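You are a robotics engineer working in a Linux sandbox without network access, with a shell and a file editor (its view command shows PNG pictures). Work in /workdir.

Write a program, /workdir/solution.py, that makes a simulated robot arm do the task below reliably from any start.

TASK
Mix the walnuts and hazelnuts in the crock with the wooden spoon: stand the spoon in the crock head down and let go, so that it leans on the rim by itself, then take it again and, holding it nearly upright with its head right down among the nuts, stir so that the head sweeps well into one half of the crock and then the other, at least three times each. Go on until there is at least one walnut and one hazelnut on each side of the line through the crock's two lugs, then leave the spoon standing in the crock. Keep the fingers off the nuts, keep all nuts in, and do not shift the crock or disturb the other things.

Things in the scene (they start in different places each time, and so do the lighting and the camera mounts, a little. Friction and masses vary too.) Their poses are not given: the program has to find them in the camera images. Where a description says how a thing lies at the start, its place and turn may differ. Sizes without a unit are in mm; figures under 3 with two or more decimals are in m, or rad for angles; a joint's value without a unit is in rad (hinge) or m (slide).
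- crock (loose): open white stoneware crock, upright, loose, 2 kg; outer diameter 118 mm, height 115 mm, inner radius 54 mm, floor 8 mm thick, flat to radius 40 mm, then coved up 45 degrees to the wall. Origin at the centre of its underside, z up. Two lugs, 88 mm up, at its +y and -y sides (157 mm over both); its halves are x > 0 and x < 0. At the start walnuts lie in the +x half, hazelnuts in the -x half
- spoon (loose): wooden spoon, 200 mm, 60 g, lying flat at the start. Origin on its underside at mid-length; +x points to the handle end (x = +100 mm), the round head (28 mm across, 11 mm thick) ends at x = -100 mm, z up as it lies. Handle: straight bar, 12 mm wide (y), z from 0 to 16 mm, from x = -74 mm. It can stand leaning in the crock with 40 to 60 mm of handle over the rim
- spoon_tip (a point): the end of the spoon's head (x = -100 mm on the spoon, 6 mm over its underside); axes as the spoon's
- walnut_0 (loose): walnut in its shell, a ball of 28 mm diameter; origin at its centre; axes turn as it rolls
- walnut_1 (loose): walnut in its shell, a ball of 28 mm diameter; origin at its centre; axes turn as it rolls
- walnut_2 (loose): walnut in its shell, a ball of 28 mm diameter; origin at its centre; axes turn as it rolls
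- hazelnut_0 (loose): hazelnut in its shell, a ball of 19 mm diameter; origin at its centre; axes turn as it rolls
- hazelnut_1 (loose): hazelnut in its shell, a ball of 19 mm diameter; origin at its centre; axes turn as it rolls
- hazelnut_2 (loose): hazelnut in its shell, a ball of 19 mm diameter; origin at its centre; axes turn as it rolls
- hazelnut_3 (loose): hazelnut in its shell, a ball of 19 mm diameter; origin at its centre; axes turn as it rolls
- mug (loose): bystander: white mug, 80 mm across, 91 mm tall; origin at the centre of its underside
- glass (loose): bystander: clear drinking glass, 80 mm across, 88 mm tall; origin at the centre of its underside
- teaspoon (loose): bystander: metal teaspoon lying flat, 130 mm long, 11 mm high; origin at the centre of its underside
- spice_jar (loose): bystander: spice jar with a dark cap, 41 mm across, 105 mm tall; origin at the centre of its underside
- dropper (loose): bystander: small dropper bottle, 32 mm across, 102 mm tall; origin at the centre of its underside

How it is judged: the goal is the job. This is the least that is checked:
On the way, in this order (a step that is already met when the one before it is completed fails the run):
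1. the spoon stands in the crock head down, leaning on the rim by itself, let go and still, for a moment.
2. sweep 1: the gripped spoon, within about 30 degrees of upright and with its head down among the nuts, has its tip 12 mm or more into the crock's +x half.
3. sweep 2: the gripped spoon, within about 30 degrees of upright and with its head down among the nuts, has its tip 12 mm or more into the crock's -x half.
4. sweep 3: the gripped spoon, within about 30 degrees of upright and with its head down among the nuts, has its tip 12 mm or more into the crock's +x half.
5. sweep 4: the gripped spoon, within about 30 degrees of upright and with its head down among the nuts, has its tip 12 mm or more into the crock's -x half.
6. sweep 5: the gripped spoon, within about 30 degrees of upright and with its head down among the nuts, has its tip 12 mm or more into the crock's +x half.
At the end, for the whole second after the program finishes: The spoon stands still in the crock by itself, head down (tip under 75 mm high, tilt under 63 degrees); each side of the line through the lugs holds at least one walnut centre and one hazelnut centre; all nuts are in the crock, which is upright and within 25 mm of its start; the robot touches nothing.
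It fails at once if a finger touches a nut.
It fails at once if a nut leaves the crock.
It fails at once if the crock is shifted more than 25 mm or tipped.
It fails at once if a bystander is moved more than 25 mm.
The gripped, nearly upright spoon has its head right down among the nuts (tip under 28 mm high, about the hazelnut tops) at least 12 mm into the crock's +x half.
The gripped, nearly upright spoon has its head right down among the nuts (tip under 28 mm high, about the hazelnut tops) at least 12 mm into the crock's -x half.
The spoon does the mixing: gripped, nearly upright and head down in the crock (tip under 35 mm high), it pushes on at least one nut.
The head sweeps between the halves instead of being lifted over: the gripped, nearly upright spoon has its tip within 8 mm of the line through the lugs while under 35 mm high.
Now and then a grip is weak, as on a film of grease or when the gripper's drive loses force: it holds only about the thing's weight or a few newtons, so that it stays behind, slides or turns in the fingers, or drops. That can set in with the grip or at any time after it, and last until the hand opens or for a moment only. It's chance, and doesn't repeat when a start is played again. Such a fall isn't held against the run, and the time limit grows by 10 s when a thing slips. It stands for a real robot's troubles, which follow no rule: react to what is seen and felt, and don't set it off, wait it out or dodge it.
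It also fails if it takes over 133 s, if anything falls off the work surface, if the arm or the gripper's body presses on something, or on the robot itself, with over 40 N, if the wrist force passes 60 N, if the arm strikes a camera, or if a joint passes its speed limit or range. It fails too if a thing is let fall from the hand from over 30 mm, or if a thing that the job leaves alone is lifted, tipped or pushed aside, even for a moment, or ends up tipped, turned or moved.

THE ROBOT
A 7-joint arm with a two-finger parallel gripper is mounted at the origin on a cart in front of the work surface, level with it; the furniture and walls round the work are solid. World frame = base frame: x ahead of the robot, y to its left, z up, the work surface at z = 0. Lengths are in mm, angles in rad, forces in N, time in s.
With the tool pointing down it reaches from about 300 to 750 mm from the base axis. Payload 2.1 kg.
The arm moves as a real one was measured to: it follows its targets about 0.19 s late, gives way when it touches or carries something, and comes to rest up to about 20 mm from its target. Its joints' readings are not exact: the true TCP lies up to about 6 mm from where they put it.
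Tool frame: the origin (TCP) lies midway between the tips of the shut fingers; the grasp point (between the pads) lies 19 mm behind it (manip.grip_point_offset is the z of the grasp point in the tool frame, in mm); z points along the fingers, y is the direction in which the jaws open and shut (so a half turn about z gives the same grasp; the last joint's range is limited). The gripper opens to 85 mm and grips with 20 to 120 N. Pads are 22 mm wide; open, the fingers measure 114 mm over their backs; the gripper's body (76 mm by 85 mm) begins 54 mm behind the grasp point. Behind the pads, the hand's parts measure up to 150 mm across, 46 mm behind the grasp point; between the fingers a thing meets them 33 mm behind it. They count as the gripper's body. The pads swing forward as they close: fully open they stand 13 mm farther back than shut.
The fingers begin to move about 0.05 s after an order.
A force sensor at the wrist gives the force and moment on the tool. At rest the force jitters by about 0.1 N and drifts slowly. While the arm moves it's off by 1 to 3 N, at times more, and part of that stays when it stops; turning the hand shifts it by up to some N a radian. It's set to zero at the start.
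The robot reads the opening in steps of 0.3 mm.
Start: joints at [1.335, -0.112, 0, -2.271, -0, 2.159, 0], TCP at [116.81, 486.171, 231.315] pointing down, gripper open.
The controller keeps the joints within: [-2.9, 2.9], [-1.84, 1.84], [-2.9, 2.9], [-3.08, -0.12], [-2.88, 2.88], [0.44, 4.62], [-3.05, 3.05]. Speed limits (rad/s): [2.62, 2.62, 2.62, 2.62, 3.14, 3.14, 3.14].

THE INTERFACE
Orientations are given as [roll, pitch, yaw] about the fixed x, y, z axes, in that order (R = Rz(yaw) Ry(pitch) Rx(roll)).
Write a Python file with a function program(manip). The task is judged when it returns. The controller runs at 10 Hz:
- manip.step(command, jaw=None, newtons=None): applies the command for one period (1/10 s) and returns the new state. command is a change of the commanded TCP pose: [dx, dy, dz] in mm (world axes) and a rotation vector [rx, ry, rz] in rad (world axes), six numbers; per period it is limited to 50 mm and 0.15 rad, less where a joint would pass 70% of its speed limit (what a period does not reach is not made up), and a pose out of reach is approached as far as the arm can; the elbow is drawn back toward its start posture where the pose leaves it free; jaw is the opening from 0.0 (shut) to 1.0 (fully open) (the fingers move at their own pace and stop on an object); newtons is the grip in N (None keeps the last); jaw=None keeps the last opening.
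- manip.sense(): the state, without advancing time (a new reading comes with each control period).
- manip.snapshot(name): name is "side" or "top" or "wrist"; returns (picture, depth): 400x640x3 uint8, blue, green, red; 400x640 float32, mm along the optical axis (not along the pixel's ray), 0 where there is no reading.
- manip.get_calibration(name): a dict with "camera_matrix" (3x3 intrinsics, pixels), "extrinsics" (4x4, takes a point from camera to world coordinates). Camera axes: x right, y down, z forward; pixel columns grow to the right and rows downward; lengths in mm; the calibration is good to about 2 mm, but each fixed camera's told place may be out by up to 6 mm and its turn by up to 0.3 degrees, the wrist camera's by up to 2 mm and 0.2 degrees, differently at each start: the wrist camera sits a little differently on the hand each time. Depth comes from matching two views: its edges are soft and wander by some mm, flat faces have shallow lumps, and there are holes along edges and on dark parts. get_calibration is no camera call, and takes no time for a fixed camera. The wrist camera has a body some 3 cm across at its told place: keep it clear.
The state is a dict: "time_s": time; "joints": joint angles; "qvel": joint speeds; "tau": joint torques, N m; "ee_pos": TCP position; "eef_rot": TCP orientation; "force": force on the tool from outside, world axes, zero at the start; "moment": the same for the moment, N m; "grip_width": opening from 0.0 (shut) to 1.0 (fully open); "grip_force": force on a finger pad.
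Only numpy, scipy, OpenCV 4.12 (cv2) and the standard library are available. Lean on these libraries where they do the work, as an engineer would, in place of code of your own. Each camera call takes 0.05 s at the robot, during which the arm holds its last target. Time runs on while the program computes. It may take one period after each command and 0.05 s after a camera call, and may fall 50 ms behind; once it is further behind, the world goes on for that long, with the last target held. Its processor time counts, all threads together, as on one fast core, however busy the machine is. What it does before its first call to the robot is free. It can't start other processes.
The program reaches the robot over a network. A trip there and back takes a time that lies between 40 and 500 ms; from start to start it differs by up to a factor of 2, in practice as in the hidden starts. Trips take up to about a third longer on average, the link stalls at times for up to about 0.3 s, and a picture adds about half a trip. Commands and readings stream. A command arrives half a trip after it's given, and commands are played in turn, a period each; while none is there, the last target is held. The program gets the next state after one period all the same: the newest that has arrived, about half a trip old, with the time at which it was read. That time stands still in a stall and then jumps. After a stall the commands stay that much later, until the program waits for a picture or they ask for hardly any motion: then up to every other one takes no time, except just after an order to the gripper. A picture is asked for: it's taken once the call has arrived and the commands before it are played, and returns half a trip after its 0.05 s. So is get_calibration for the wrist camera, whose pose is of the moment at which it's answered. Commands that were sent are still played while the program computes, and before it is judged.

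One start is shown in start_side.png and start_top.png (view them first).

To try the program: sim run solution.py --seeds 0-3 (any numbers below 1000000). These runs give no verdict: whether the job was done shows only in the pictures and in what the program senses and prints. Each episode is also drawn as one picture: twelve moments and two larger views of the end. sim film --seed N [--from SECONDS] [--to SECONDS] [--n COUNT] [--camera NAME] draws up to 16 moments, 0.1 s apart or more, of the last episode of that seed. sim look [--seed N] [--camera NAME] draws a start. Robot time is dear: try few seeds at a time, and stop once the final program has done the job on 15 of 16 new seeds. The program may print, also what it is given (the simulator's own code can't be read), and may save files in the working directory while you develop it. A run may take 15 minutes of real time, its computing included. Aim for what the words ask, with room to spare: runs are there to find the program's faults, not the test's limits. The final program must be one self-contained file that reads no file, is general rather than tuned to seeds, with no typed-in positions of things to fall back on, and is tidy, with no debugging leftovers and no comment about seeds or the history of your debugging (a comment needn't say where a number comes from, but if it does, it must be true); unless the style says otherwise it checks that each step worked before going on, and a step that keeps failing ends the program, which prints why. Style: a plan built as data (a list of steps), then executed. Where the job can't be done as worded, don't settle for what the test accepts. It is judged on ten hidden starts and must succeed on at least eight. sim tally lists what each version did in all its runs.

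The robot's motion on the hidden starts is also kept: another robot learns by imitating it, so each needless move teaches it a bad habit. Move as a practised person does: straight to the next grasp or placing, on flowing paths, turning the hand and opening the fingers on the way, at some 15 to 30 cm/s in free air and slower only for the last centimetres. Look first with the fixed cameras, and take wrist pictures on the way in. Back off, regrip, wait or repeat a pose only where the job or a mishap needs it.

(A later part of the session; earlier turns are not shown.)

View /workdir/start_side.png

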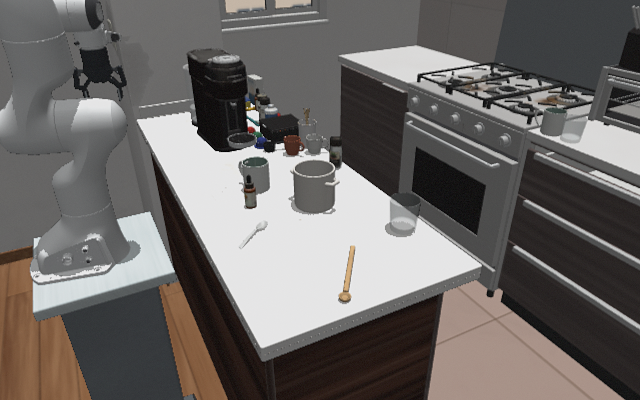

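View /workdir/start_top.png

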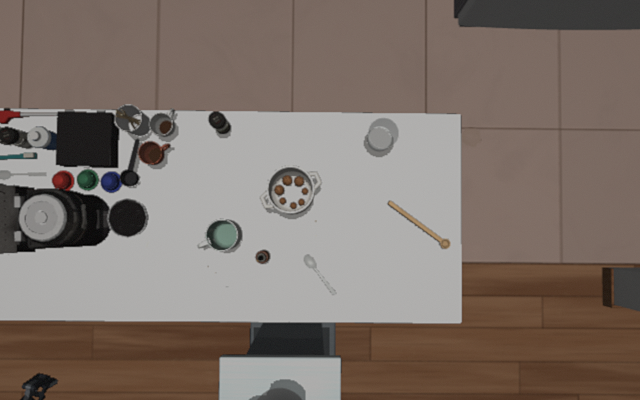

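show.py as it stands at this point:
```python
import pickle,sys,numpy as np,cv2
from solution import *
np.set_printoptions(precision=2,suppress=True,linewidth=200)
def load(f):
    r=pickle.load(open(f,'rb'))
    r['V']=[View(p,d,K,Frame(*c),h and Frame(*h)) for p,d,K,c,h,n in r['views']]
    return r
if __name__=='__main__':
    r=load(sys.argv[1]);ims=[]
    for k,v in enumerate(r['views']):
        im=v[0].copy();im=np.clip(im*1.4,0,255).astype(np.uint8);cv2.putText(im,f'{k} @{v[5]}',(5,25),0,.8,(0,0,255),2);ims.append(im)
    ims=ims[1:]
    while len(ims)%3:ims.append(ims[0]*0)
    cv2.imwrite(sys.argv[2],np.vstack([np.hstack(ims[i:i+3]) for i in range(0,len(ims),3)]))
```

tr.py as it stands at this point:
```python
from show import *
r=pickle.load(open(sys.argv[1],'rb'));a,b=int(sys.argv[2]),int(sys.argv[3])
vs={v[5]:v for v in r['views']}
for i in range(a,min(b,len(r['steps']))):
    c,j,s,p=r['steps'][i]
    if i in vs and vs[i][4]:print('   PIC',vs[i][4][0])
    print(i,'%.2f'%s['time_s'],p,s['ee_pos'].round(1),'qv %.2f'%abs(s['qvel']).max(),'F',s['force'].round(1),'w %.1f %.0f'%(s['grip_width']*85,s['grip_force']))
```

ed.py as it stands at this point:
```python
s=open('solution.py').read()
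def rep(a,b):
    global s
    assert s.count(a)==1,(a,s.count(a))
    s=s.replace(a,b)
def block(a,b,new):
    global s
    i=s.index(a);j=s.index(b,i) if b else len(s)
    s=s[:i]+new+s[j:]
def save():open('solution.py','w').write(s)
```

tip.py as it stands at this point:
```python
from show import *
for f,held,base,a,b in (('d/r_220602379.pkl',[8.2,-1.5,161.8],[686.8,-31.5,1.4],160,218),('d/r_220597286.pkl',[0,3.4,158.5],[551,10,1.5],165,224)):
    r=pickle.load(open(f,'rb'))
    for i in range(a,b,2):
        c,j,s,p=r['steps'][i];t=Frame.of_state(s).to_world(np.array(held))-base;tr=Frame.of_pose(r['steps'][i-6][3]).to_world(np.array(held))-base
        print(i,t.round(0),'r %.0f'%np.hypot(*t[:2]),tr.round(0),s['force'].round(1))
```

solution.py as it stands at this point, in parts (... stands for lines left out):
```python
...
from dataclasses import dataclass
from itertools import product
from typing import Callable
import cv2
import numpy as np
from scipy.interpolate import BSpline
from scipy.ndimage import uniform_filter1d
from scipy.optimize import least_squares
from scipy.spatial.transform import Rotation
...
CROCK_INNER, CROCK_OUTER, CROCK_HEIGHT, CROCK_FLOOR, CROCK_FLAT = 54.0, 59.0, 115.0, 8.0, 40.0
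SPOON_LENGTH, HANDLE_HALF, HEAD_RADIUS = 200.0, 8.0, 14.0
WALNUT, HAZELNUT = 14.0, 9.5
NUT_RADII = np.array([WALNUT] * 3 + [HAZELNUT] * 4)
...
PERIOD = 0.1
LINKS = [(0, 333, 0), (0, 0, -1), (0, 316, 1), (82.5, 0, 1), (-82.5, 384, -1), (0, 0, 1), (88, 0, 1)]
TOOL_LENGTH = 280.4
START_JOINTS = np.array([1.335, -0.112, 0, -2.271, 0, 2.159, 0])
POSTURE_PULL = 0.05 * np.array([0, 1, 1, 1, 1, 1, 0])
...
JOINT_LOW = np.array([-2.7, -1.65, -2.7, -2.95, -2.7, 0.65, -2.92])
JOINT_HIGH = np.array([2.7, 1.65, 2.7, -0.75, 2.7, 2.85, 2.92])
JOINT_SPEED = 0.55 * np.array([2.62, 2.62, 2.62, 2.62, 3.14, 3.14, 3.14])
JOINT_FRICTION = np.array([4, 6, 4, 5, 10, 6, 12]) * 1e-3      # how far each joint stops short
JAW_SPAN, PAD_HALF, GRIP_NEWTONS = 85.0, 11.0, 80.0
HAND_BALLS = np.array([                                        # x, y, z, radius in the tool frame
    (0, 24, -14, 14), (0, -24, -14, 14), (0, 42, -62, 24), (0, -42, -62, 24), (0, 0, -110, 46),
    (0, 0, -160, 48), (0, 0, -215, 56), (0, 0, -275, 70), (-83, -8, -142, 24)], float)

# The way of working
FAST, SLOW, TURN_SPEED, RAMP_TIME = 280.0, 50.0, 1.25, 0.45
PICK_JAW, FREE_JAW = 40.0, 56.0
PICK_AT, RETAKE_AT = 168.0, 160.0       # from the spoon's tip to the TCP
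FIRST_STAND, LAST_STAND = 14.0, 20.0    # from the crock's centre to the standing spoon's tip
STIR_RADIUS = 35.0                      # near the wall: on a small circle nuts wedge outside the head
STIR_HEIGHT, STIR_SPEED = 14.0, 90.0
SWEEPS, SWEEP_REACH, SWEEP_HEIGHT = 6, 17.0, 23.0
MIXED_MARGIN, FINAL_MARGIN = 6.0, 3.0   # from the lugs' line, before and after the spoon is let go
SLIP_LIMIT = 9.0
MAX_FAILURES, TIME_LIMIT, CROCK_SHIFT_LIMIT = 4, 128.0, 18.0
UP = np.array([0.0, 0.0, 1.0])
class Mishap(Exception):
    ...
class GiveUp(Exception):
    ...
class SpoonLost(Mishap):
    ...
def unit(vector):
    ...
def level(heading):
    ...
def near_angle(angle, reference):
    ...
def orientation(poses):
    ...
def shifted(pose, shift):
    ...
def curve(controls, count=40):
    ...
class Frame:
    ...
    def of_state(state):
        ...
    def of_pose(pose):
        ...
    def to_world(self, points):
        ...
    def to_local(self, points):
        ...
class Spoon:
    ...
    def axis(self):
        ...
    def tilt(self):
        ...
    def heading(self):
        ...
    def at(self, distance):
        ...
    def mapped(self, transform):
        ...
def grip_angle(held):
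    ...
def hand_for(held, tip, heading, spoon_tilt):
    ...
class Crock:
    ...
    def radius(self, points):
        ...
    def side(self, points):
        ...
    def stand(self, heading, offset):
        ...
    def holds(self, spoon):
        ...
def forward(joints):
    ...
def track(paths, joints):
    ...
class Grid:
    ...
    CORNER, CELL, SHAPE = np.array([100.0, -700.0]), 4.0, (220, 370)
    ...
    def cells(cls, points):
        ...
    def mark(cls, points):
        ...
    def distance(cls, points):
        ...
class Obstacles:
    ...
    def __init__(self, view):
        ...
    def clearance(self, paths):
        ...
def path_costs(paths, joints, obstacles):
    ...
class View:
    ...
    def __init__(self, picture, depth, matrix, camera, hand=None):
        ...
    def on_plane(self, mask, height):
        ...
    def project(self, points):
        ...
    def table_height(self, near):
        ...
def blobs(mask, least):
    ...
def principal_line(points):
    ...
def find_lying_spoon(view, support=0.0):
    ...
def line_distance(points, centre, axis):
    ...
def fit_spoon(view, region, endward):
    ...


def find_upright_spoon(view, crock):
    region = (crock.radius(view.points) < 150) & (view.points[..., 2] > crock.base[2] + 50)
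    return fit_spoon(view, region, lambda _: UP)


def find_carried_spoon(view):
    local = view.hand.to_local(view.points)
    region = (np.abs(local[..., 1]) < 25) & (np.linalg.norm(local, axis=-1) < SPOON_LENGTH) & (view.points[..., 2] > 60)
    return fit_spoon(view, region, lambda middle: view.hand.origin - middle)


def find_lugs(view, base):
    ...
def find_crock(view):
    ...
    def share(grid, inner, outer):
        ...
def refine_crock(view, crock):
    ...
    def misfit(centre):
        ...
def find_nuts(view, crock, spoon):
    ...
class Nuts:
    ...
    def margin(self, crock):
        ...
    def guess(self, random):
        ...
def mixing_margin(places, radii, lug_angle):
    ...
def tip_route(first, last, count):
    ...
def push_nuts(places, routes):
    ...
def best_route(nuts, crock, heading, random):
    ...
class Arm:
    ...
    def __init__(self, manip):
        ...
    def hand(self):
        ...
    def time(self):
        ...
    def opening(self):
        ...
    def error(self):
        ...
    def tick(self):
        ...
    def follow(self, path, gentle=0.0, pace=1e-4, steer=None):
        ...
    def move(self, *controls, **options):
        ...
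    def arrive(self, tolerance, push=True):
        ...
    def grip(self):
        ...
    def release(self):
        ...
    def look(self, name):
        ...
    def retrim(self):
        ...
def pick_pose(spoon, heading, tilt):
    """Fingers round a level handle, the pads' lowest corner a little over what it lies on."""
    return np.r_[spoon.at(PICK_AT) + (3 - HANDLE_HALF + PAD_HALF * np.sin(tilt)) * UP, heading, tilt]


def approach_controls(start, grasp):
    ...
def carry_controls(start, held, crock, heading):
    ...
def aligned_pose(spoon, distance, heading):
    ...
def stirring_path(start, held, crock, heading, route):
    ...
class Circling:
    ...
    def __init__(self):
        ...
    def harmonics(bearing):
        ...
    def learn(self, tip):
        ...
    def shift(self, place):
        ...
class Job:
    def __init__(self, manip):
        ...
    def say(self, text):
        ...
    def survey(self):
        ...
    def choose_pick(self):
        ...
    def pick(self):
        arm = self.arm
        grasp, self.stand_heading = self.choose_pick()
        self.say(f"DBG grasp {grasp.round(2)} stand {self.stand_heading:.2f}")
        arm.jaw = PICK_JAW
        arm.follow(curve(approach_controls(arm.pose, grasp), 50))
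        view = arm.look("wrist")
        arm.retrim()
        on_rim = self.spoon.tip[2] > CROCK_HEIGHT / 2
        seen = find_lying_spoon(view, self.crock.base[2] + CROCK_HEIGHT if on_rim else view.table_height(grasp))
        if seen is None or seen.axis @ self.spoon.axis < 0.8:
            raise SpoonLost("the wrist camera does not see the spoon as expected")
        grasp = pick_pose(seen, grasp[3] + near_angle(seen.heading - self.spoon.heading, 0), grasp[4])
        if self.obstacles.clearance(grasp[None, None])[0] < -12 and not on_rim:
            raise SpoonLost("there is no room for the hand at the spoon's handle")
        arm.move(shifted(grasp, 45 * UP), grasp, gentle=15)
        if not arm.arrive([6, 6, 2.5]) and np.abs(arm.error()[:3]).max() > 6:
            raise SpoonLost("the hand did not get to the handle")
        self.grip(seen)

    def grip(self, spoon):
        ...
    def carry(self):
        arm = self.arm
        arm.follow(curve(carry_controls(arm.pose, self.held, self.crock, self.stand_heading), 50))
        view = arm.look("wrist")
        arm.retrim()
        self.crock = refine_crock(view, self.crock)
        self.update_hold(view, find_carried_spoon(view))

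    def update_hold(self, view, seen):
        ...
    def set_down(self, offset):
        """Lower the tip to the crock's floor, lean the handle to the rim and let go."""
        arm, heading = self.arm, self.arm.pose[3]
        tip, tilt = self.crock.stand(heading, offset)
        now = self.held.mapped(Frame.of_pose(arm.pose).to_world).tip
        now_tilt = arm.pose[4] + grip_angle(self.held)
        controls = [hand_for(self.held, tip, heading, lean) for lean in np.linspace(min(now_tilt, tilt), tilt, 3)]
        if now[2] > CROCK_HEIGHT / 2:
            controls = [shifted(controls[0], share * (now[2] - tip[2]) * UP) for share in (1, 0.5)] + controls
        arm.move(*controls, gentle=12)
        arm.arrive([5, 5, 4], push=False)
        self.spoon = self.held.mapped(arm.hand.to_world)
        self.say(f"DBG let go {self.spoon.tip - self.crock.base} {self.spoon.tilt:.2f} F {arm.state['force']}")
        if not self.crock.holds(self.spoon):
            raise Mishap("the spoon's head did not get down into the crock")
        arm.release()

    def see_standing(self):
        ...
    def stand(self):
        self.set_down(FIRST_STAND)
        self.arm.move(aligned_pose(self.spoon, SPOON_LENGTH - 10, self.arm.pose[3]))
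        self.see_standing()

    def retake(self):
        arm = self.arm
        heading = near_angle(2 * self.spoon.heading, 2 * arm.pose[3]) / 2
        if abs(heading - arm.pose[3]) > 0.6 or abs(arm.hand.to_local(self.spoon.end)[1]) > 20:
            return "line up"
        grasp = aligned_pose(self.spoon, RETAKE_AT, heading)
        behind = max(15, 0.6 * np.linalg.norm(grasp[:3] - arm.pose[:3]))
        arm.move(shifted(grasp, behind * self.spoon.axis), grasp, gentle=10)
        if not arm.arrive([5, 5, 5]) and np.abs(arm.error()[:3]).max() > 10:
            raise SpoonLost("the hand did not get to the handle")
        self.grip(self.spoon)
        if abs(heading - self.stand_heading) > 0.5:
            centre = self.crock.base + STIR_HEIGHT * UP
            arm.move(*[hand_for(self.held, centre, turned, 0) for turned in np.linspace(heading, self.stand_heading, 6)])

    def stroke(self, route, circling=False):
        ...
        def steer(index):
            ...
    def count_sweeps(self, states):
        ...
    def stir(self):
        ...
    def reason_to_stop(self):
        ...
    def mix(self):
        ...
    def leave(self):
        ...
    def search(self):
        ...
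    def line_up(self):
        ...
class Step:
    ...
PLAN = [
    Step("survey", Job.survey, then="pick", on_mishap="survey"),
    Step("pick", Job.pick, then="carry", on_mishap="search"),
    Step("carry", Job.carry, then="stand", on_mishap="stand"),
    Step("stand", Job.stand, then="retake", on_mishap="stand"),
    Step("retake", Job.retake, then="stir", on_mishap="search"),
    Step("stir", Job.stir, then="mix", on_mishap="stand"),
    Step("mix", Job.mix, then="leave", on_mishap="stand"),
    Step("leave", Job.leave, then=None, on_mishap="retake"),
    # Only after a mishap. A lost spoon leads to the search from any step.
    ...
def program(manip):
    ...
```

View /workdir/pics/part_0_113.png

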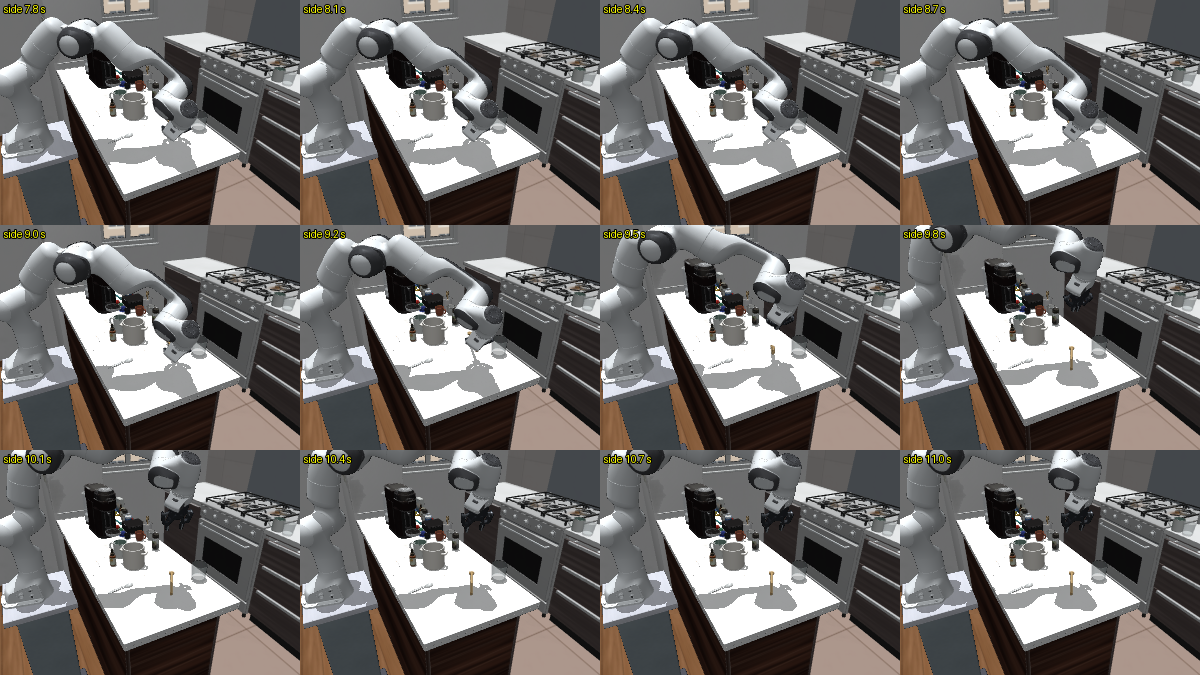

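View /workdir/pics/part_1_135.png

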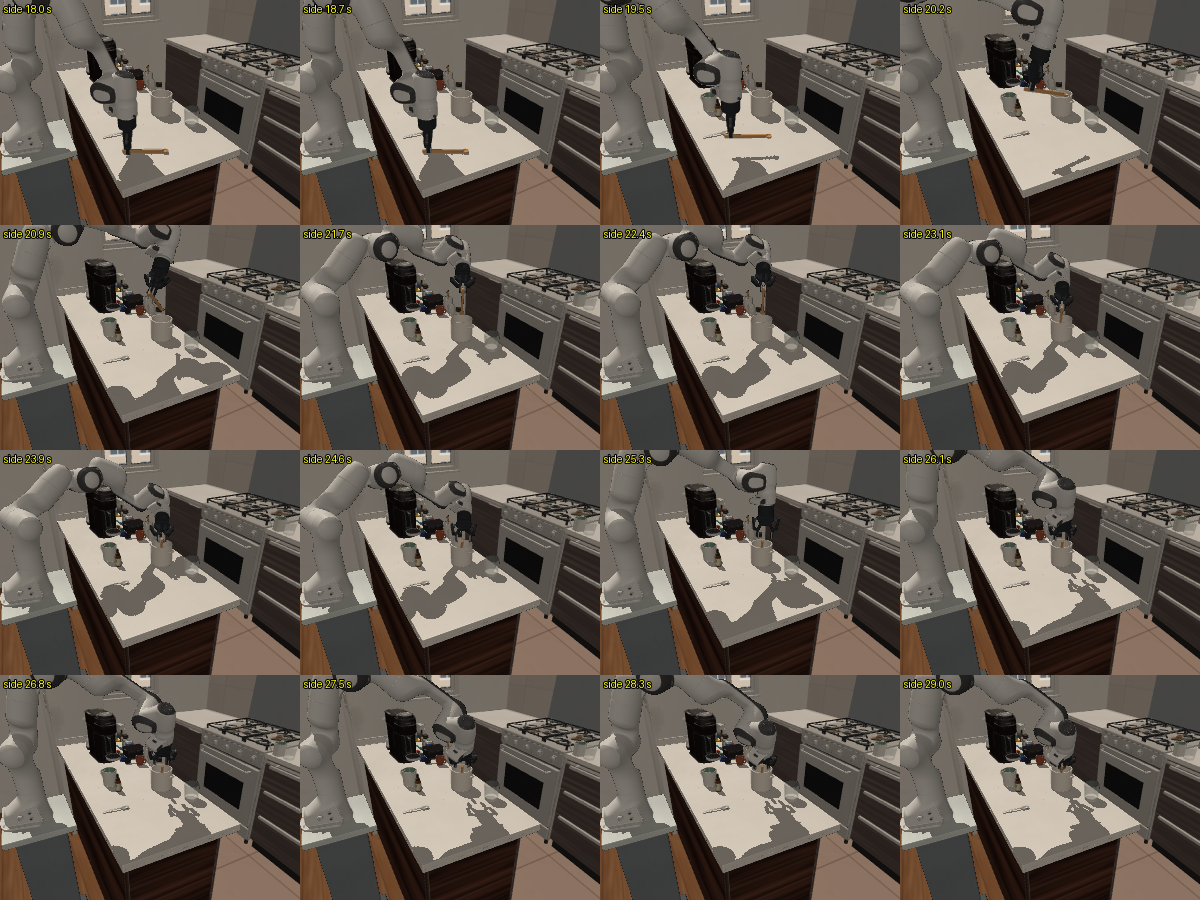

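```bash
cd /workdir; cat > t12.py <<'E'
from show import *
import glob
for f in sorted(glob.glob('d/r_*')):
    r=load(f);c=find_crock(r['V'][0]);s0=find_lying_spoon(r['V'][0]);v=r['V'][1];h=v.table_height(s0.at(168));s1=find_lying_spoon(v,h)
    off=s1.at(100)-s0.at(100);c1=refine_crock(v,c);c2=c
    for v in r['V'][2:]:
        if v.hand is None:continue
        c2=refine_crock(v,c2);sp=find_upright_spoon(v,c2)
        if sp and c2.holds(sp):break
    F=np.array([s[2]['force'] for s in r['steps']]);from scipy.ndimage import median_filter
    dF=np.linalg.norm(F-median_filter(F,(41,1)),axis=1);top=np.argsort(-dF)[:3]
    print(f[-8:-4],'raw',c.base-c2.base,'corr',c.base+off-c2.base,'pickview',c1.base-c2.base if c1 is not c else '-', [(int(i),round(float(dF[i]),1)) for i in top],[v[5] for v in r['views'][:6]])
E
python3 t12.py; python3 tr.py d/r_221922181.pkl 236 268
```

```text
7286 raw [-7.01  4.75  0.4 ] corr [-2.22 -4.06 -1.34] pickview - [(219, 5.9), (236, 5.4), (202, 5.3)] [0, 40, 94, 142, 224, 226]
2379 raw [-0.4   5.21 -5.24] corr [ 6.17  6.78 -3.06] pickview [ 1.29  9.17 -3.74] [(209, 7.6), (208, 6.9), (234, 6.0)] [0, 37, 97, 133, 218, 220]
5879 raw [ 0.47  9.02 -5.21] corr [ 1.16  5.48 -0.29] pickview [ 3.17  1.56 -7.52] [(167, 7.2), (166, 6.8), (235, 5.7)] [0, 44, 100, 134, 249, 276]
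5989 raw [-1.69 -8.27 -2.39] corr [ 3.03 -3.83 -0.91] pickview [ 2.52 -0.25  0.4 ] [(215, 6.1), (835, 6.1), (283, 6.0)] [0, 46, 101, 134, 248, 298]
9835 raw [-2.72 -0.88 -4.21] corr [ 2.02 -6.25 -1.63] pickview - [(423, 6.0), (162, 5.8), (590, 5.6)] [0, 45, 98, 129, 244, 272]
1033 raw [-7.33  3.15 -3.63] corr [ 1.72 -1.8   0.65] pickview [ 1.77 -0.59 -9.24] [(337, 6.9), (987, 6.0), (841, 5.9)] [0, 44, 101, 133, 246, 296]
9966 raw [-1.6  -8.48 -2.37] corr [ 3.16 -4.03 -0.9 ] pickview [ 2.64 -0.47  0.39] [(249, 4.0), (73, 3.9), (72, 3.9)] [0, 46, 101, 134, 234, 259]
5117 raw [-7.45  3.52 -3.31] corr [ 1.59 -1.43  0.97] pickview [ 1.65 -0.21 -8.92] [(194, 4.4), (320, 4.4), (195, 4.2)] [0, 44, 101, 137, 237, 268]
9906 raw [-2.58 -0.77 -4.11] corr [ 2.48 -6.13 -1.56] pickview - [(64, 6.0), (357, 5.3), (354, 4.5)] [0, 45, 99, 130, 229, 253]
8945 raw [-4.97  5.66 -0.58] corr [-10.59  -0.39   0.87] pickview [ 1.06 -3.22  0.28] [(120, 10.0), (250, 3.5), (157, 3.4)] [0, 50, 109, 148, 161, 263]
9409 raw [-6.29  6.88 -6.9 ] corr [-2.38  3.65 -3.89] pickview - [(253, 4.4), (252, 3.2), (169, 2.9)] [0, 42, 103, 136, 239, 259]
2181 raw [-4.38 -8.01 -3.48] corr [-3.75 -4.07 -0.93] pickview - [(186, 5.8), (81, 3.0), (154, 2.5)] [0, 49, 99, 111, 174, 212]
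5859 raw [ 2.86  5.21 -2.94] corr [0.12 5.7  1.69] pickview [1.73 5.57 3.37] [(247, 6.7), (248, 4.5), (298, 3.7)] [0, 43, 84, 98, 155, 186]
236 29.05 [625.9  -63.72 140.7    1.17   0.66] [623.9 -68.  143.7] qv 0.03 F [ 1.5 -1.3 -0.1] w 11.3 75
237 29.15 [625.88 -55.08 147.76   1.16   0.6 ] [624.  -68.  143.7] qv 0.03 F [ 1.2 -1.4 -0. ] w 11.3 75
238 29.24 [626.04 -42.96 156.84   1.14   0.51] [624.1 -68.1 143.7] qv 0.03 F [ 1.2 -1.5 -0.3] w 11.3 75
239 29.34 [626.05 -29.4  166.21   1.12   0.41] [624.2 -68.2 143.7] qv 0.03 F [ 1.  -1.5 -0.1] w 11.3 75
240 29.43 [626.65 -18.12 173.57   1.11   0.31] [624.4 -68.2 143.7] qv 0.02 F [ 1.1 -1.5 -0.5] w 11.3 75
241 29.52 [628.4   -7.55 179.33   1.09   0.21] [624.9 -68.4 143.4] qv 0.13 F [ 0.4 -2.4  1.1] w 11.3 75
242 29.52 [626.92  -1.32 182.34   1.08   0.13] [624.9 -68.4 143.4] qv 0.13 F [ 0.4 -2.4  1.1] w 11.3 75
243 29.75 [623.25  -0.47 182.93   1.08   0.09] [628.8 -59.1 151.7] qv 1.24 F [ 1.1 -2.5  0.6] w 11.3 75
244 29.85 [621.32  -0.71 183.23   1.08   0.04] [631.7 -45.7 160.2] qv 1.37 F [ 2.4 -2.   0. ] w 11.3 75
245 29.94 [621.48  -2.07 183.17   1.08  -0.  ] [632.7 -29.9 167.5] qv 0.73 F [ 0.2 -2.3  1. ] w 10.8 79
246 30.05 [623.61  -4.41 182.79   1.08  -0.05] [630.7 -24.3 172.1] qv 0.36 F [ 0.8 -0.4 -0.7] w 10.8 78
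247 30.14 [627.5   -7.56 182.2    1.08  -0.08] [628.2 -25.5 172.8] qv 1.02 F [ 0.8 -3.5 -1.1] w 10.8 78
248 30.25 [633.07 -11.39 181.55   1.08  -0.11] [626.2 -21.3 173.8] qv 1.41 F [ 1.  -3.1 -0.6] w 10.8 78
249 30.35 [639.79 -15.56 181.02   1.08  -0.14] [625.4  -7.6 176.8] qv 1.20 F [ 1.6 -0.9 -1.1] w 10.8 78
250 30.44 [647.33 -19.83 180.76   1.08  -0.15] [625.1   3.9 179.8] qv 0.83 F [ 2.8 -0.4 -0.3] w 10.8 78
251 30.55 [655.16 -23.9  180.83   1.08  -0.14] [623.2   7.7 182.4] qv 0.54 F [ 2.8 -0.7 -0.8] w 10.8 78
252 30.65 [662.8  -27.54 181.2    1.08  -0.13] [619.1   4.4 183.8] qv 0.46 F [ 0.8  0.3 -1.2] w 10.8 78
253 30.75 [669.68 -30.44 181.8    1.08  -0.1 ] [617.9  -0.4 185.8] qv 0.42 F [ 2.6 -0.7 -0.4] w 10.8 78
254 30.84 [675.45 -32.53 182.45   1.08  -0.07] [618.7  -4.5 187.1] qv 0.36 F [ 1.3 -0.5 -0.4] w 10.8 78
255 30.95 [679.62 -33.58 182.97   1.08  -0.03] [621.5  -8.6 187. ] qv 0.37 F [ 1.7 -0.4 -1.1] w 10.8 78
256 31.05 [681.93 -33.56 183.23   1.08   0.02] [626.5 -12.4 186.1] qv 0.40 F [ 1.  -0.5 -0.5] w 10.8 78
257 31.15 [682.37 -32.52 183.16   1.08   0.06] [632.4 -17.  184.6] qv 0.40 F [ 1.1 -0.8 -1. ] w 10.8 78
258 31.25 [680.67 -30.38 182.73   1.08   0.11] [640.  -21.8 183.4] qv 0.39 F [ 1.5 -0.9 -0.7] w 10.8 78
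259 31.34 [677.21 -27.41 182.09   1.08   0.15] [647.7 -27.5 182.8] qv 0.35 F [ 1.2 -1.3 -0.9] w 10.8 78
260 31.45 [672.05 -23.72 181.35   1.08   0.18] [657.6 -32.6 182.9] qv 0.29 F [ 1.6 -1.  -0.6] w 10.8 78
261 31.54 [665.57 -19.6  180.73   1.08   0.2 ] [664.3 -34.  183.3] qv 0.27 F [ 0.9 -1.5 -0.9] w 10.8 78
262 31.65 [658.22 -15.32 180.35   1.08   0.22] [670.5 -34.6 184.5] qv 0.36 F [ 1.6 -1.3 -1.1] w 10.8 78
263 31.75 [650.41 -11.18 180.34   1.08   0.22] [675.2 -35.6 185.8] qv 0.41 F [ 1.4 -1.7 -1. ] w 10.8 78
264 31.84 [642.68  -7.42 180.67   1.08   0.21] [679.9 -36.  187.3] qv 0.44 F [ 1.  -0.9 -0.5] w 10.8 78
265 31.94 [635.54  -4.31 181.28   1.08   0.18] [684.8 -35.3 187.5] qv 0.45 F [ 1.2 -1.4 -0.3] w 10.8 78
266 32.05 [629.51  -2.06 182.01   1.08   0.15] [687.1 -33.1 185.1] qv 0.42 F [ 1.7 -1.9 -0.5] w 10.8 78
267 32.14 [624.85  -0.71 182.68   1.08   0.11] [685.9 -30.3 182.5] qv 0.38 F [ 1.9 -2.  -0.9] w 10.8 78
```

```bash
cd /workdir; python3 tr.py d/r_221918945.pkl 112 135;  python3 tr.py d/r_221922181.pkl 180 196; sim film --seed 130 --from 14 --to 16 --n 8 --camera side;  sim film --seed 130 --from 14 --to 17 --n 12 --camera wrist
```

View /workdir/pics/part_2_130.png

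View /workdir/pics/part_3_130.png

```text
112 13.95 [ 506.87 -252.44  234.89    1.13   -1.08] [ 517.6 -253.3  292.8] qv 0.02 F [-1.   1.4 -1. ] w 9.8 82
113 14.06 [ 506.87 -252.44  209.94    1.13   -1.08] [ 516.2 -253.8  291.2] qv 0.10 F [-0.6  1.1 -0.2] w 9.8 82
114 14.16 [ 506.87 -252.44  193.39    1.13   -1.08] [ 513.5 -254.4  284.8] qv 0.22 F [-0.5  1.2 -0.6] w 9.8 82
115 14.26 [ 506.87 -252.44  183.15    1.13   -1.08] [ 510.2 -254.5  272. ] qv 0.27 F [-0.7  1.2  0.1] w 9.8 82
116 14.36 [ 506.87 -252.44  176.88    1.13   -1.08] [ 507.4 -254.   251.8] qv 0.32 F [-0.7  1.4 -0.3] w 9.8 82
117 14.46 [ 506.87 -252.44  172.1     1.13   -1.08] [ 505.1 -253.3  226.8] qv 0.34 F [-0.8  1.2 -1.4] w 9.8 82
118 14.55 [ 506.87 -252.44  168.59    1.13   -1.08] [ 503.1 -252.8  204.6] qv 0.35 F [-0.9  1.3 -3. ] w 9.8 82
119 14.66 [ 506.87 -252.44  166.63    1.13   -1.08] [ 501.7 -252.8  184.7] qv 0.26 F [-1.4  1.1 -1.9] w 9.8 82
120 14.75 [ 506.87 -252.44  166.63    1.13   -1.08] [ 500.6 -254.2  177.1] qv 0.18 F [-0.6 -0.6  8.8] w 9.8 83
121 14.85 [ 506.87 -252.44  166.63    1.13   -1.08] [ 501.5 -255.6  175.3] qv 0.12 F [-0.8  1.1 -0.7] w 9.8 82
122 14.96 [ 506.87 -252.44  166.63    1.13   -1.08] [ 502.8 -254.8  171.1] qv 0.08 F [-1.1  1.3 -0.9] w 9.8 82
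123 15.06 [ 506.87 -252.44  166.63    1.13   -1.08] [ 503.5 -253.8  167.6] qv 0.09 F [-0.2  1.8 -0.4] w 9.8 82
124 15.16 [ 506.87 -252.44  166.63    1.13   -1.08] [ 504.1 -252.9  165.7] qv 0.09 F [-0.7  1.9 -0.8] w 9.8 82
125 15.25 [ 506.87 -252.44  166.63    1.13   -1.08] [ 504.3 -252.4  165.2] qv 0.08 F [-0.6  1.8 -1. ] w 9.8 82
126 15.36 [ 506.87 -252.44  166.63    1.13   -1.08] [ 504.3 -252.4  165.3] qv 0.08 F [-0.7  1.7 -1.1] w 9.8 82
127 15.45 [ 506.87 -252.44  166.63    1.13   -1.08] [ 504.1 -252.7  165.5] qv 0.09 F [-1.   1.4 -0.7] w 16.9 0
128 15.56 [ 506.83 -252.49  166.88    1.13   -1.05] [ 503.7 -253.4  166.2] qv 0.08 F [-1.   1.3 -0.4] w 33.0 0
129 15.65 [ 506.75 -252.59  167.39    1.13   -0.99] [ 503.6 -253.8  166.6] qv 0.07 F [-0.8  1.3 -0.6] w 46.4 0
130 15.76 [ 506.62 -252.73  168.15    1.13   -0.9 ] [ 503.7 -253.8  166.7] qv 0.07 F [-0.6  1.3 -0.3] w 55.9 0
131 15.84 [ 506.45 -252.92  169.16    1.13   -0.78] [ 503.7 -253.7  166.7] qv 0.06 F [-0.8  1.3 -0.2] w 55.9 0
132 15.96 [ 506.28 -253.12  170.17    1.13   -0.65] [ 504.6 -253.5  164.5] qv 0.20 F [-1.3  2.1 -1.1] w 55.9 0
133 16.06 [ 506.12 -253.31  171.19    1.13   -0.53] [ 506.8 -254.2  162.1] qv 0.37 F [-1.3  1.7 -1.2] w 55.9 0
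134 16.16 [ 505.95 -253.5   172.2     1.13   -0.41] [ 509.7 -254.5  160.9] qv 0.56 F [-0.3  1.7 -1.5] w 55.9 0
180 22.67 [615.66 -87.52 181.47   1.08  -1.08] [616.9 -88.8 287. ] qv 0.22 F [ 0.7 -1.   0.4] w 9.5 81
181 22.77 [615.66 -87.52 174.52   1.08  -1.08] [617.4 -86.  274. ] qv 0.24 F [ 0.7 -0.8  1.6] w 9.5 81
182 22.87 [615.66 -87.52 169.47   1.08  -1.08] [618.2 -84.5 255.4] qv 0.33 F [ 1.8 -1.   1.2] w 9.5 81
183 22.98 [615.66 -87.52 165.85   1.08  -1.08] [618.1 -83.9 224.6] qv 0.34 F [ 0.9 -1.1 -0.4] w 9.5 81
184 23.08 [615.66 -87.52 163.44   1.08  -1.08] [617.  -84.5 198.5] qv 0.29 F [ 0.8 -0.5 -1.8] w 9.5 81
185 23.18 [615.66 -87.52 163.33   1.08  -1.08] [615.8 -85.5 178.8] qv 0.22 F [ 1.7 -1.1 -2. ] w 9.5 81
186 23.27 [615.66 -87.52 163.33   1.08  -1.08] [616.8 -85.9 168.4] qv 0.21 F [5.3 2.4 2.7] w 9.5 82
187 23.38 [615.66 -87.52 163.33   1.08  -1.08] [618.5 -83.4 165.1] qv 0.12 F [ 2.8 -0.5  0.5] w 9.5 82
188 23.48 [615.66 -87.52 163.33   1.08  -1.08] [618.4 -82.8 164.1] qv 0.10 F [ 2.6 -0.2  0.7] w 9.5 82
189 23.58 [615.66 -87.52 163.33   1.08  -1.08] [618.6 -82.7 162.6] qv 0.08 F [2.9 0.2 1.5] w 9.5 82
190 23.68 [615.66 -87.52 163.33   1.08  -1.08] [618.8 -82.2 161.7] qv 0.08 F [2.8 0.2 1.5] w 9.5 82
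191 23.78 [615.66 -87.52 163.33   1.08  -1.08] [618.7 -81.8 161.2] qv 0.09 F [2.7 0.3 1.3] w 9.5 82
192 23.88 [615.65 -87.53 163.66   1.08  -1.05] [618.1 -81.9 160.8] qv 0.10 F [ 1.1 -1.   0.5] w 17.9 0
193 23.98 [615.63 -87.54 164.32   1.08  -0.99] [616.6 -83.1 160.1] qv 0.09 F [ 1.  -1.2  0.1] w 32.7 0
194 24.08 [615.59 -87.55 165.31   1.08  -0.89] [615.7 -84.2 159.3] qv 0.08 F [ 1.3 -1.   0.1] w 47.5 0
195 24.18 [615.54 -87.56 166.64   1.08  -0.77] [615.5 -84.6 158.9] qv 0.08 F [ 1.1 -1.1  0.2] w 55.9 0
picture: /workdir/pics/part_2_130.png
picture: /workdir/pics/part_3_130.png
```

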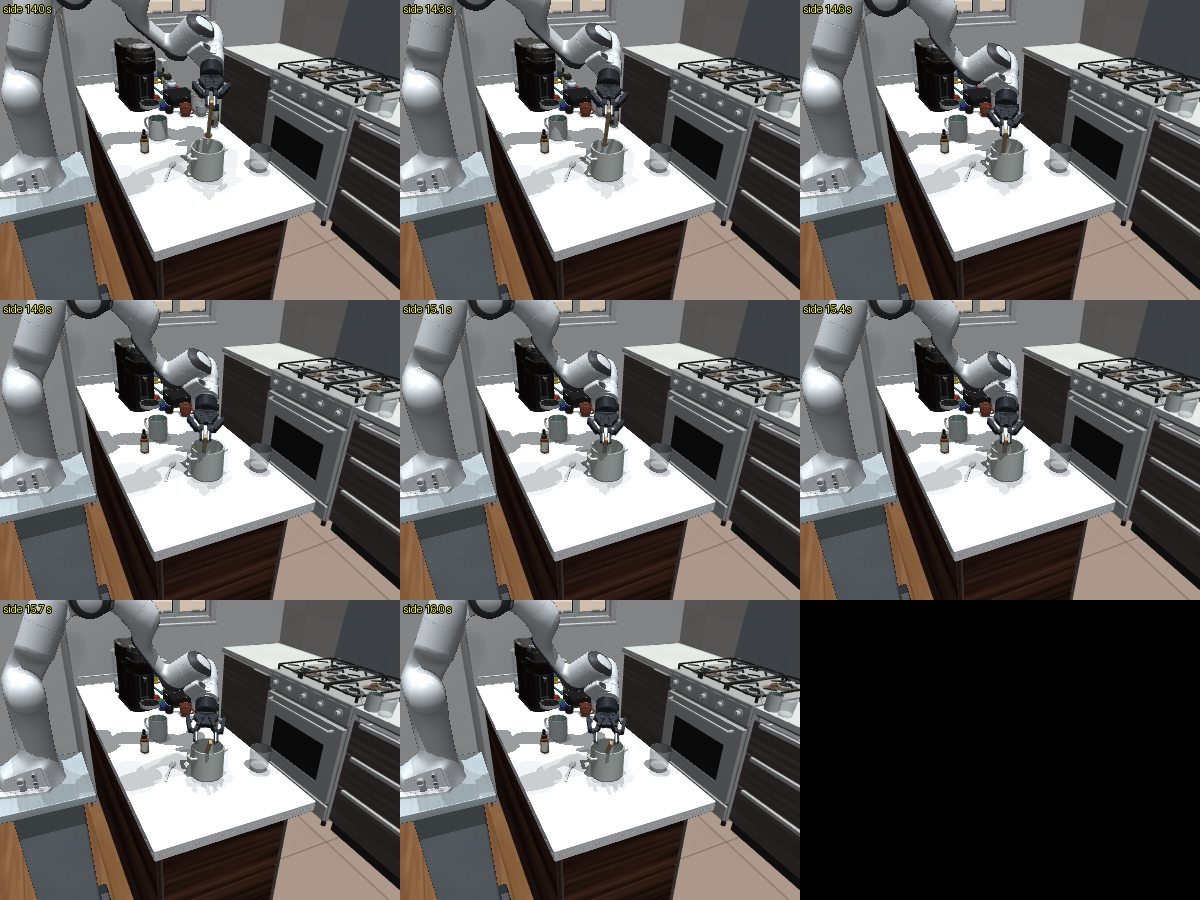

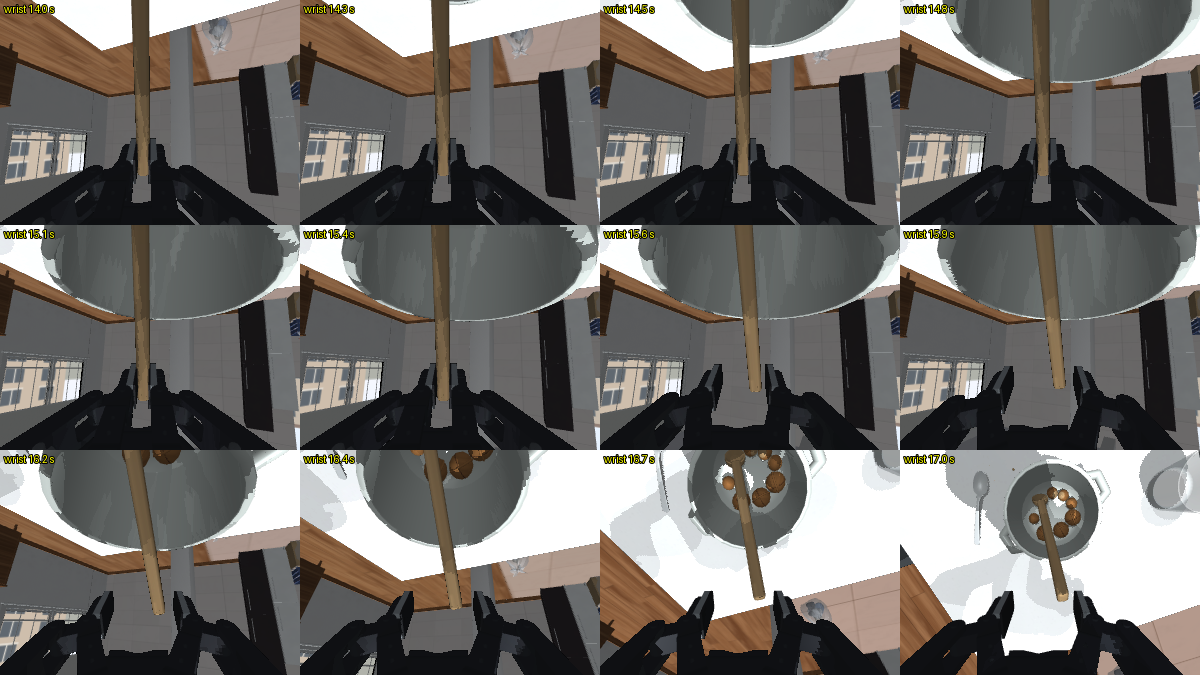

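```bash
cd /workdir; cat > edit7.py <<'E'
from ed import *
rep('''"""Fingers round a level handle, the pads' lowest corner a little over what it lies on."""''','''"""Fingers round a level handle, the pads' lowest corner just over what it lies on."""''')
rep('(3 - HANDLE_HALF + PAD_HALF','(0.5 - HANDLE_HALF + PAD_HALF')
rep('PICK_JAW, FREE_JAW = 40.0, 56.0','PICK_JAW, FREE_JAW = 40.0, 62.0')
rep('PICK_AT, RETAKE_AT = 168.0, 160.0       #','PICK_AT, RETAKE_AT, CLEAR_AT = 168.0, 164.0, 203.0      #')
rep('arm.move(*controls, gentle=12)','arm.move(*controls, gentle=22)')
rep('aligned_pose(self.spoon, SPOON_LENGTH - 10, self.arm.pose[3])','aligned_pose(self.spoon, CLEAR_AT, self.arm.pose[3])')
rep('''        behind = max(15, 0.6 * np.linalg.norm(grasp[:3] - arm.pose[:3]))
        arm.move(shifted(grasp, behind * self.spoon.axis), grasp, gentle=10)
''','''        arm.move(aligned_pose(self.spoon, CLEAR_AT, heading), grasp, gentle=10)
''')
rep('abs(arm.hand.to_local(self.spoon.end)[1]) > 20','abs(arm.hand.to_local(self.spoon.end)[1]) > 40')
rep('''        grasp = pick_pose(seen, grasp[3]''','''        if self.crock.lug_evidence == 0 and self.held is None:
            # Until the wrist camera has seen the crock, take it to be misplaced as the spoon was.
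            self.crock.base += np.clip(seen.at(SPOON_LENGTH / 2) - self.spoon.at(SPOON_LENGTH / 2), -12, 12)
        grasp = pick_pose(seen, grasp[3]''')
rep('def find_carried_spoon(view):\n','def find_carried_spoon(view, length):\n    """The spoon in the hand. The fingers may hide a bit of its end, so a like length from tip to TCP is kept."""\n')
rep('''    return fit_spoon(view, region, lambda middle: view.hand.origin - middle)
''','''    spoon = fit_spoon(view, region, lambda middle: view.hand.origin - middle)
    if spoon is None:
        return None
    slid = (view.hand.origin - spoon.tip) @ spoon.axis - length
    return spoon.mapped(lambda point: point + slid * spoon.axis) if 0 < slid < 14 else spoon
''')
rep('find_carried_spoon(view))','find_carried_spoon(view, -self.held.tip @ self.held.axis))')
save()
E
python3 edit7.py
cat > inj.txt <<'E'

_t = Arm.tick
_say = Job.say
_inj = dict(step=None, n=0, done=set())
def say(self, text):
    if text in ('pick','carry','stand','retake','stir','mix','leave','search','line up'): _inj.update(step=text, n=0)
    _say(self, text)
def tick(self):
    _inj['n'] += 1
    for k, (st, n) in enumerate(FAULTS):
        if _inj['step'] == st and k not in _inj['done'] and _inj['n'] >= n:
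            if _inj['n'] >= n + 4: _inj['done'].add(k); print('injected', st); break
            j, self.jaw = self.jaw, 30; _t(self); self.jaw = j; return
    _t(self)
Arm.tick, Job.say = tick, say
E
(cat solution.py; echo "FAULTS=[('carry',20),('stir',32)]"; cat inj.txt wrap.txt) > inj.py; sim run inj.py --seeds 102,117 | cut -c1-170 | tee -a runs.log
```

```text
seed 102: ran (64.83 s, 1.49 s of it while the program computed)
  peaks (forces smoothed over 0.04 s; joint_speed as a share of its limit): {'wrist_N': 2.88, 'joint_speed': 0.53}
  printed:
    [  0.5 s] survey
    [  0.5 s] pick
    [  0.5 s] DBG grasp [ 465.14 -362.85    8.      1.41    0.75] stand 1.94
    [  9.5 s] DBG grip 9.0 78 N err [ 4.72  3.04 -2.24  0.01 -0.01 -0.01]
    [  9.5 s] carry
    injected carry
    [ 13.1 s] 'carry' failed: the spoon is not seen in the hand
    [ 13.1 s] stand
    [ 13.3 s] 'stand' failed: the spoon slid out of the fingers
    [ 13.3 s] search
    [ 14.8 s] pick
    [ 14.8 s] DBG grasp [526.86 -84.2    0.5    5.     0.  ] stand 5.00
    [ 18.8 s] 'pick' failed: the wrist camera does not see the spoon as expected
    [ 18.8 s] search
    [ 20.4 s] pick
    [ 20.4 s] DBG grasp [ 559.69 -198.52    8.      1.86    0.75] stand 1.86
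    [ 27.8 s] DBG grip 9.2 78 N err [-1.65  1.54  0.05 -0.    0.01 -0.01]
    [ 27.8 s] carry
    [ 30.8 s] DBG held [-124.48    0.    115.7 ] seen [-119.88    1.85  118.73] [513.21  33.64   3.15] gf 78
    [ 30.8 s] stand
    [ 32.8 s] DBG let go [-9.36 12.69 10.9 ] 0.49 F [0.05 1.92 0.3 ]
    [ 35.2 s] DBG stands [-5.52 34.38  9.79] 0.64 1.83 Crock(base=array([507.56,  36.19,   2.64]), lug_angle=np.float64(-0.9058518466656479), lug_evidence=650)
    [ 35.2 s] retake
    [ 37.5 s] DBG grip 10.8 77 N err [ 1.69 -3.1  -2.02 -0.01 -0.01 -0.01]
    [ 37.5 s] stir
    injected stir
    [ 41.8 s] 'stir' failed: the spoon slid out of the fingers
    [ 41.8 s] search
    [ 43.4 s] line up
    [ 45.6 s] DBG stands [-14.59  42.38  11.73] 0.71 1.90 Crock(base=array([508.35,  34.58,   3.73]), lug_angle=np.float64(-0.8981670921063877), lug_evidence=650)
    [ 45.6 s] retake
    [ 48.0 s] DBG grip 10.6 78 N err [-0.57 -0.01 -4.54 -0.01 -0.   -0.01]
    [ 48.0 s] stir
    [ 56.7 s] DBG held [  4.44   0.   167.53] seen [  5.32   1.   166.46] [506.89  37.88   2.03] gf 78
    [ 56.7 s] 6 sweeps so far, nuts mixed by 2 mm
    [ 56.7 s] mix
    [ 58.8 s] DBG held [  5.32   1.   166.46] seen [  5.82   0.69 166.11] [507.27  37.68   2.34] gf 78
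    [ 58.8 s] 6 sweeps so far, nuts mixed by 8 mm
    [ 58.8 s] leave
    [ 60.5 s] DBG let go [-8.74 15.28 13.19] 0.52 F [ 0.4  -0.15 -0.51]
    [ 62.6 s] DBG stands [-10.63  40.65   8.58] 0.67 1.86 Crock(base=array([507.1 ,  34.59,  -0.07]), lug_angle=np.float64(-0.9155599221292233), lug_evidence=789)
    [ 62.6 s] the spoon stands in the crock, nuts mixed by 15 mm
    [ 62.6 s] done
    REC d/r_222223770.pkl
seed 117: ran (49.47 s, 1.01 s of it while the program computed)
  peaks (forces smoothed over 0.04 s; joint_speed as a share of its limit): {'wrist_N': 7.79, 'joint_speed': 0.53}
  printed:
    [  0.4 s] survey
    [  0.4 s] pick
    [  0.4 s] DBG grasp [ 469.62 -161.88    2.14    4.25    0.15] stand 4.77
    [  8.7 s] DBG grip 9.8 82 N err [ 0.21 -3.7  -1.34 -0.   -0.   -0.01]
    [  8.7 s] carry
    injected carry
    [ 11.8 s] DBG held [-170.      0.     20.83] seen [-289.17  -14.85   92.29] [501.23 -14.34   1.17] gf 0
    [ 11.8 s] the spoon's tip has moved 140 mm in the hand
    [ 11.8 s] stand
    [ 11.8 s] 'stand' failed: the spoon slid out of the fingers
    [ 11.8 s] search
    [ 13.3 s] line up
    [ 16.0 s] DBG stands [  2.05 -34.    11.92] 0.65 -1.59 Crock(base=array([504.69, -13.31,   5.82]), lug_angle=np.float64(-0.9443833966170603), lug_evidence=663)
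    [ 16.0 s] retake
    [ 18.3 s] DBG grip 10.8 77 N err [ 0.66  1.1  -4.65  0.01 -0.01  0.01]
    [ 18.3 s] stir
    injected stir
    [ 22.5 s] 'stir' failed: the spoon slid out of the fingers
    [ 22.5 s] search
    [ 23.9 s] line up
    [ 26.1 s] DBG stands [ 17.91 -41.75  13.58] 0.71 -1.38 Crock(base=array([504.82, -11.63,   5.41]), lug_angle=np.float64(-0.9585759902569517), lug_evidence=663)
    [ 26.1 s] retake
    [ 29.2 s] DBG grip 10.8 78 N err [-0.28 -0.69 -0.74  0.    0.   -0.  ]
    [ 29.2 s] stir
    [ 38.0 s] DBG held [  0.47   0.   164.97] seen [  1.51  -0.89 166.04] [501.44 -14.92   1.79] gf 78
    [ 38.0 s] 6 sweeps so far, nuts mixed by 0 mm
    [ 38.0 s] mix
    [ 41.2 s] DBG held [  1.51  -0.89 166.04] seen [  2.7   -1.   165.67] [501.41 -15.46   1.89] gf 78
    [ 41.2 s] 7 sweeps so far, nuts mixed by 1 mm
    [ 43.6 s] DBG held [  2.7   -1.   165.67] seen [  2.47  -0.84 166.03] [501.52 -16.02   1.89] gf 78
    [ 43.6 s] 8 sweeps so far, nuts mixed by 10 mm
    [ 43.6 s] leave
    [ 45.2 s] DBG let go [  2.79 -13.9   12.58] 0.51 F [-0.39  0.79  1.89]
    [ 47.3 s] DBG stands [  1.21 -24.99   9.92] 0.59 -1.56 Crock(base=array([499.65, -15.19,   1.11]), lug_angle=np.float64(-0.9511135551500567), lug_evidence=845)
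    [ 47.3 s] the spoon stands in the crock, nuts mixed by 10 mm
    [ 47.3 s] done
    REC d/r_222200325.pkl
seed 102 drawn, picture: /workdir/pics/film_25_102.png
seed 117 drawn, picture: /workdir/pics/film_25_117.png
2 run
```

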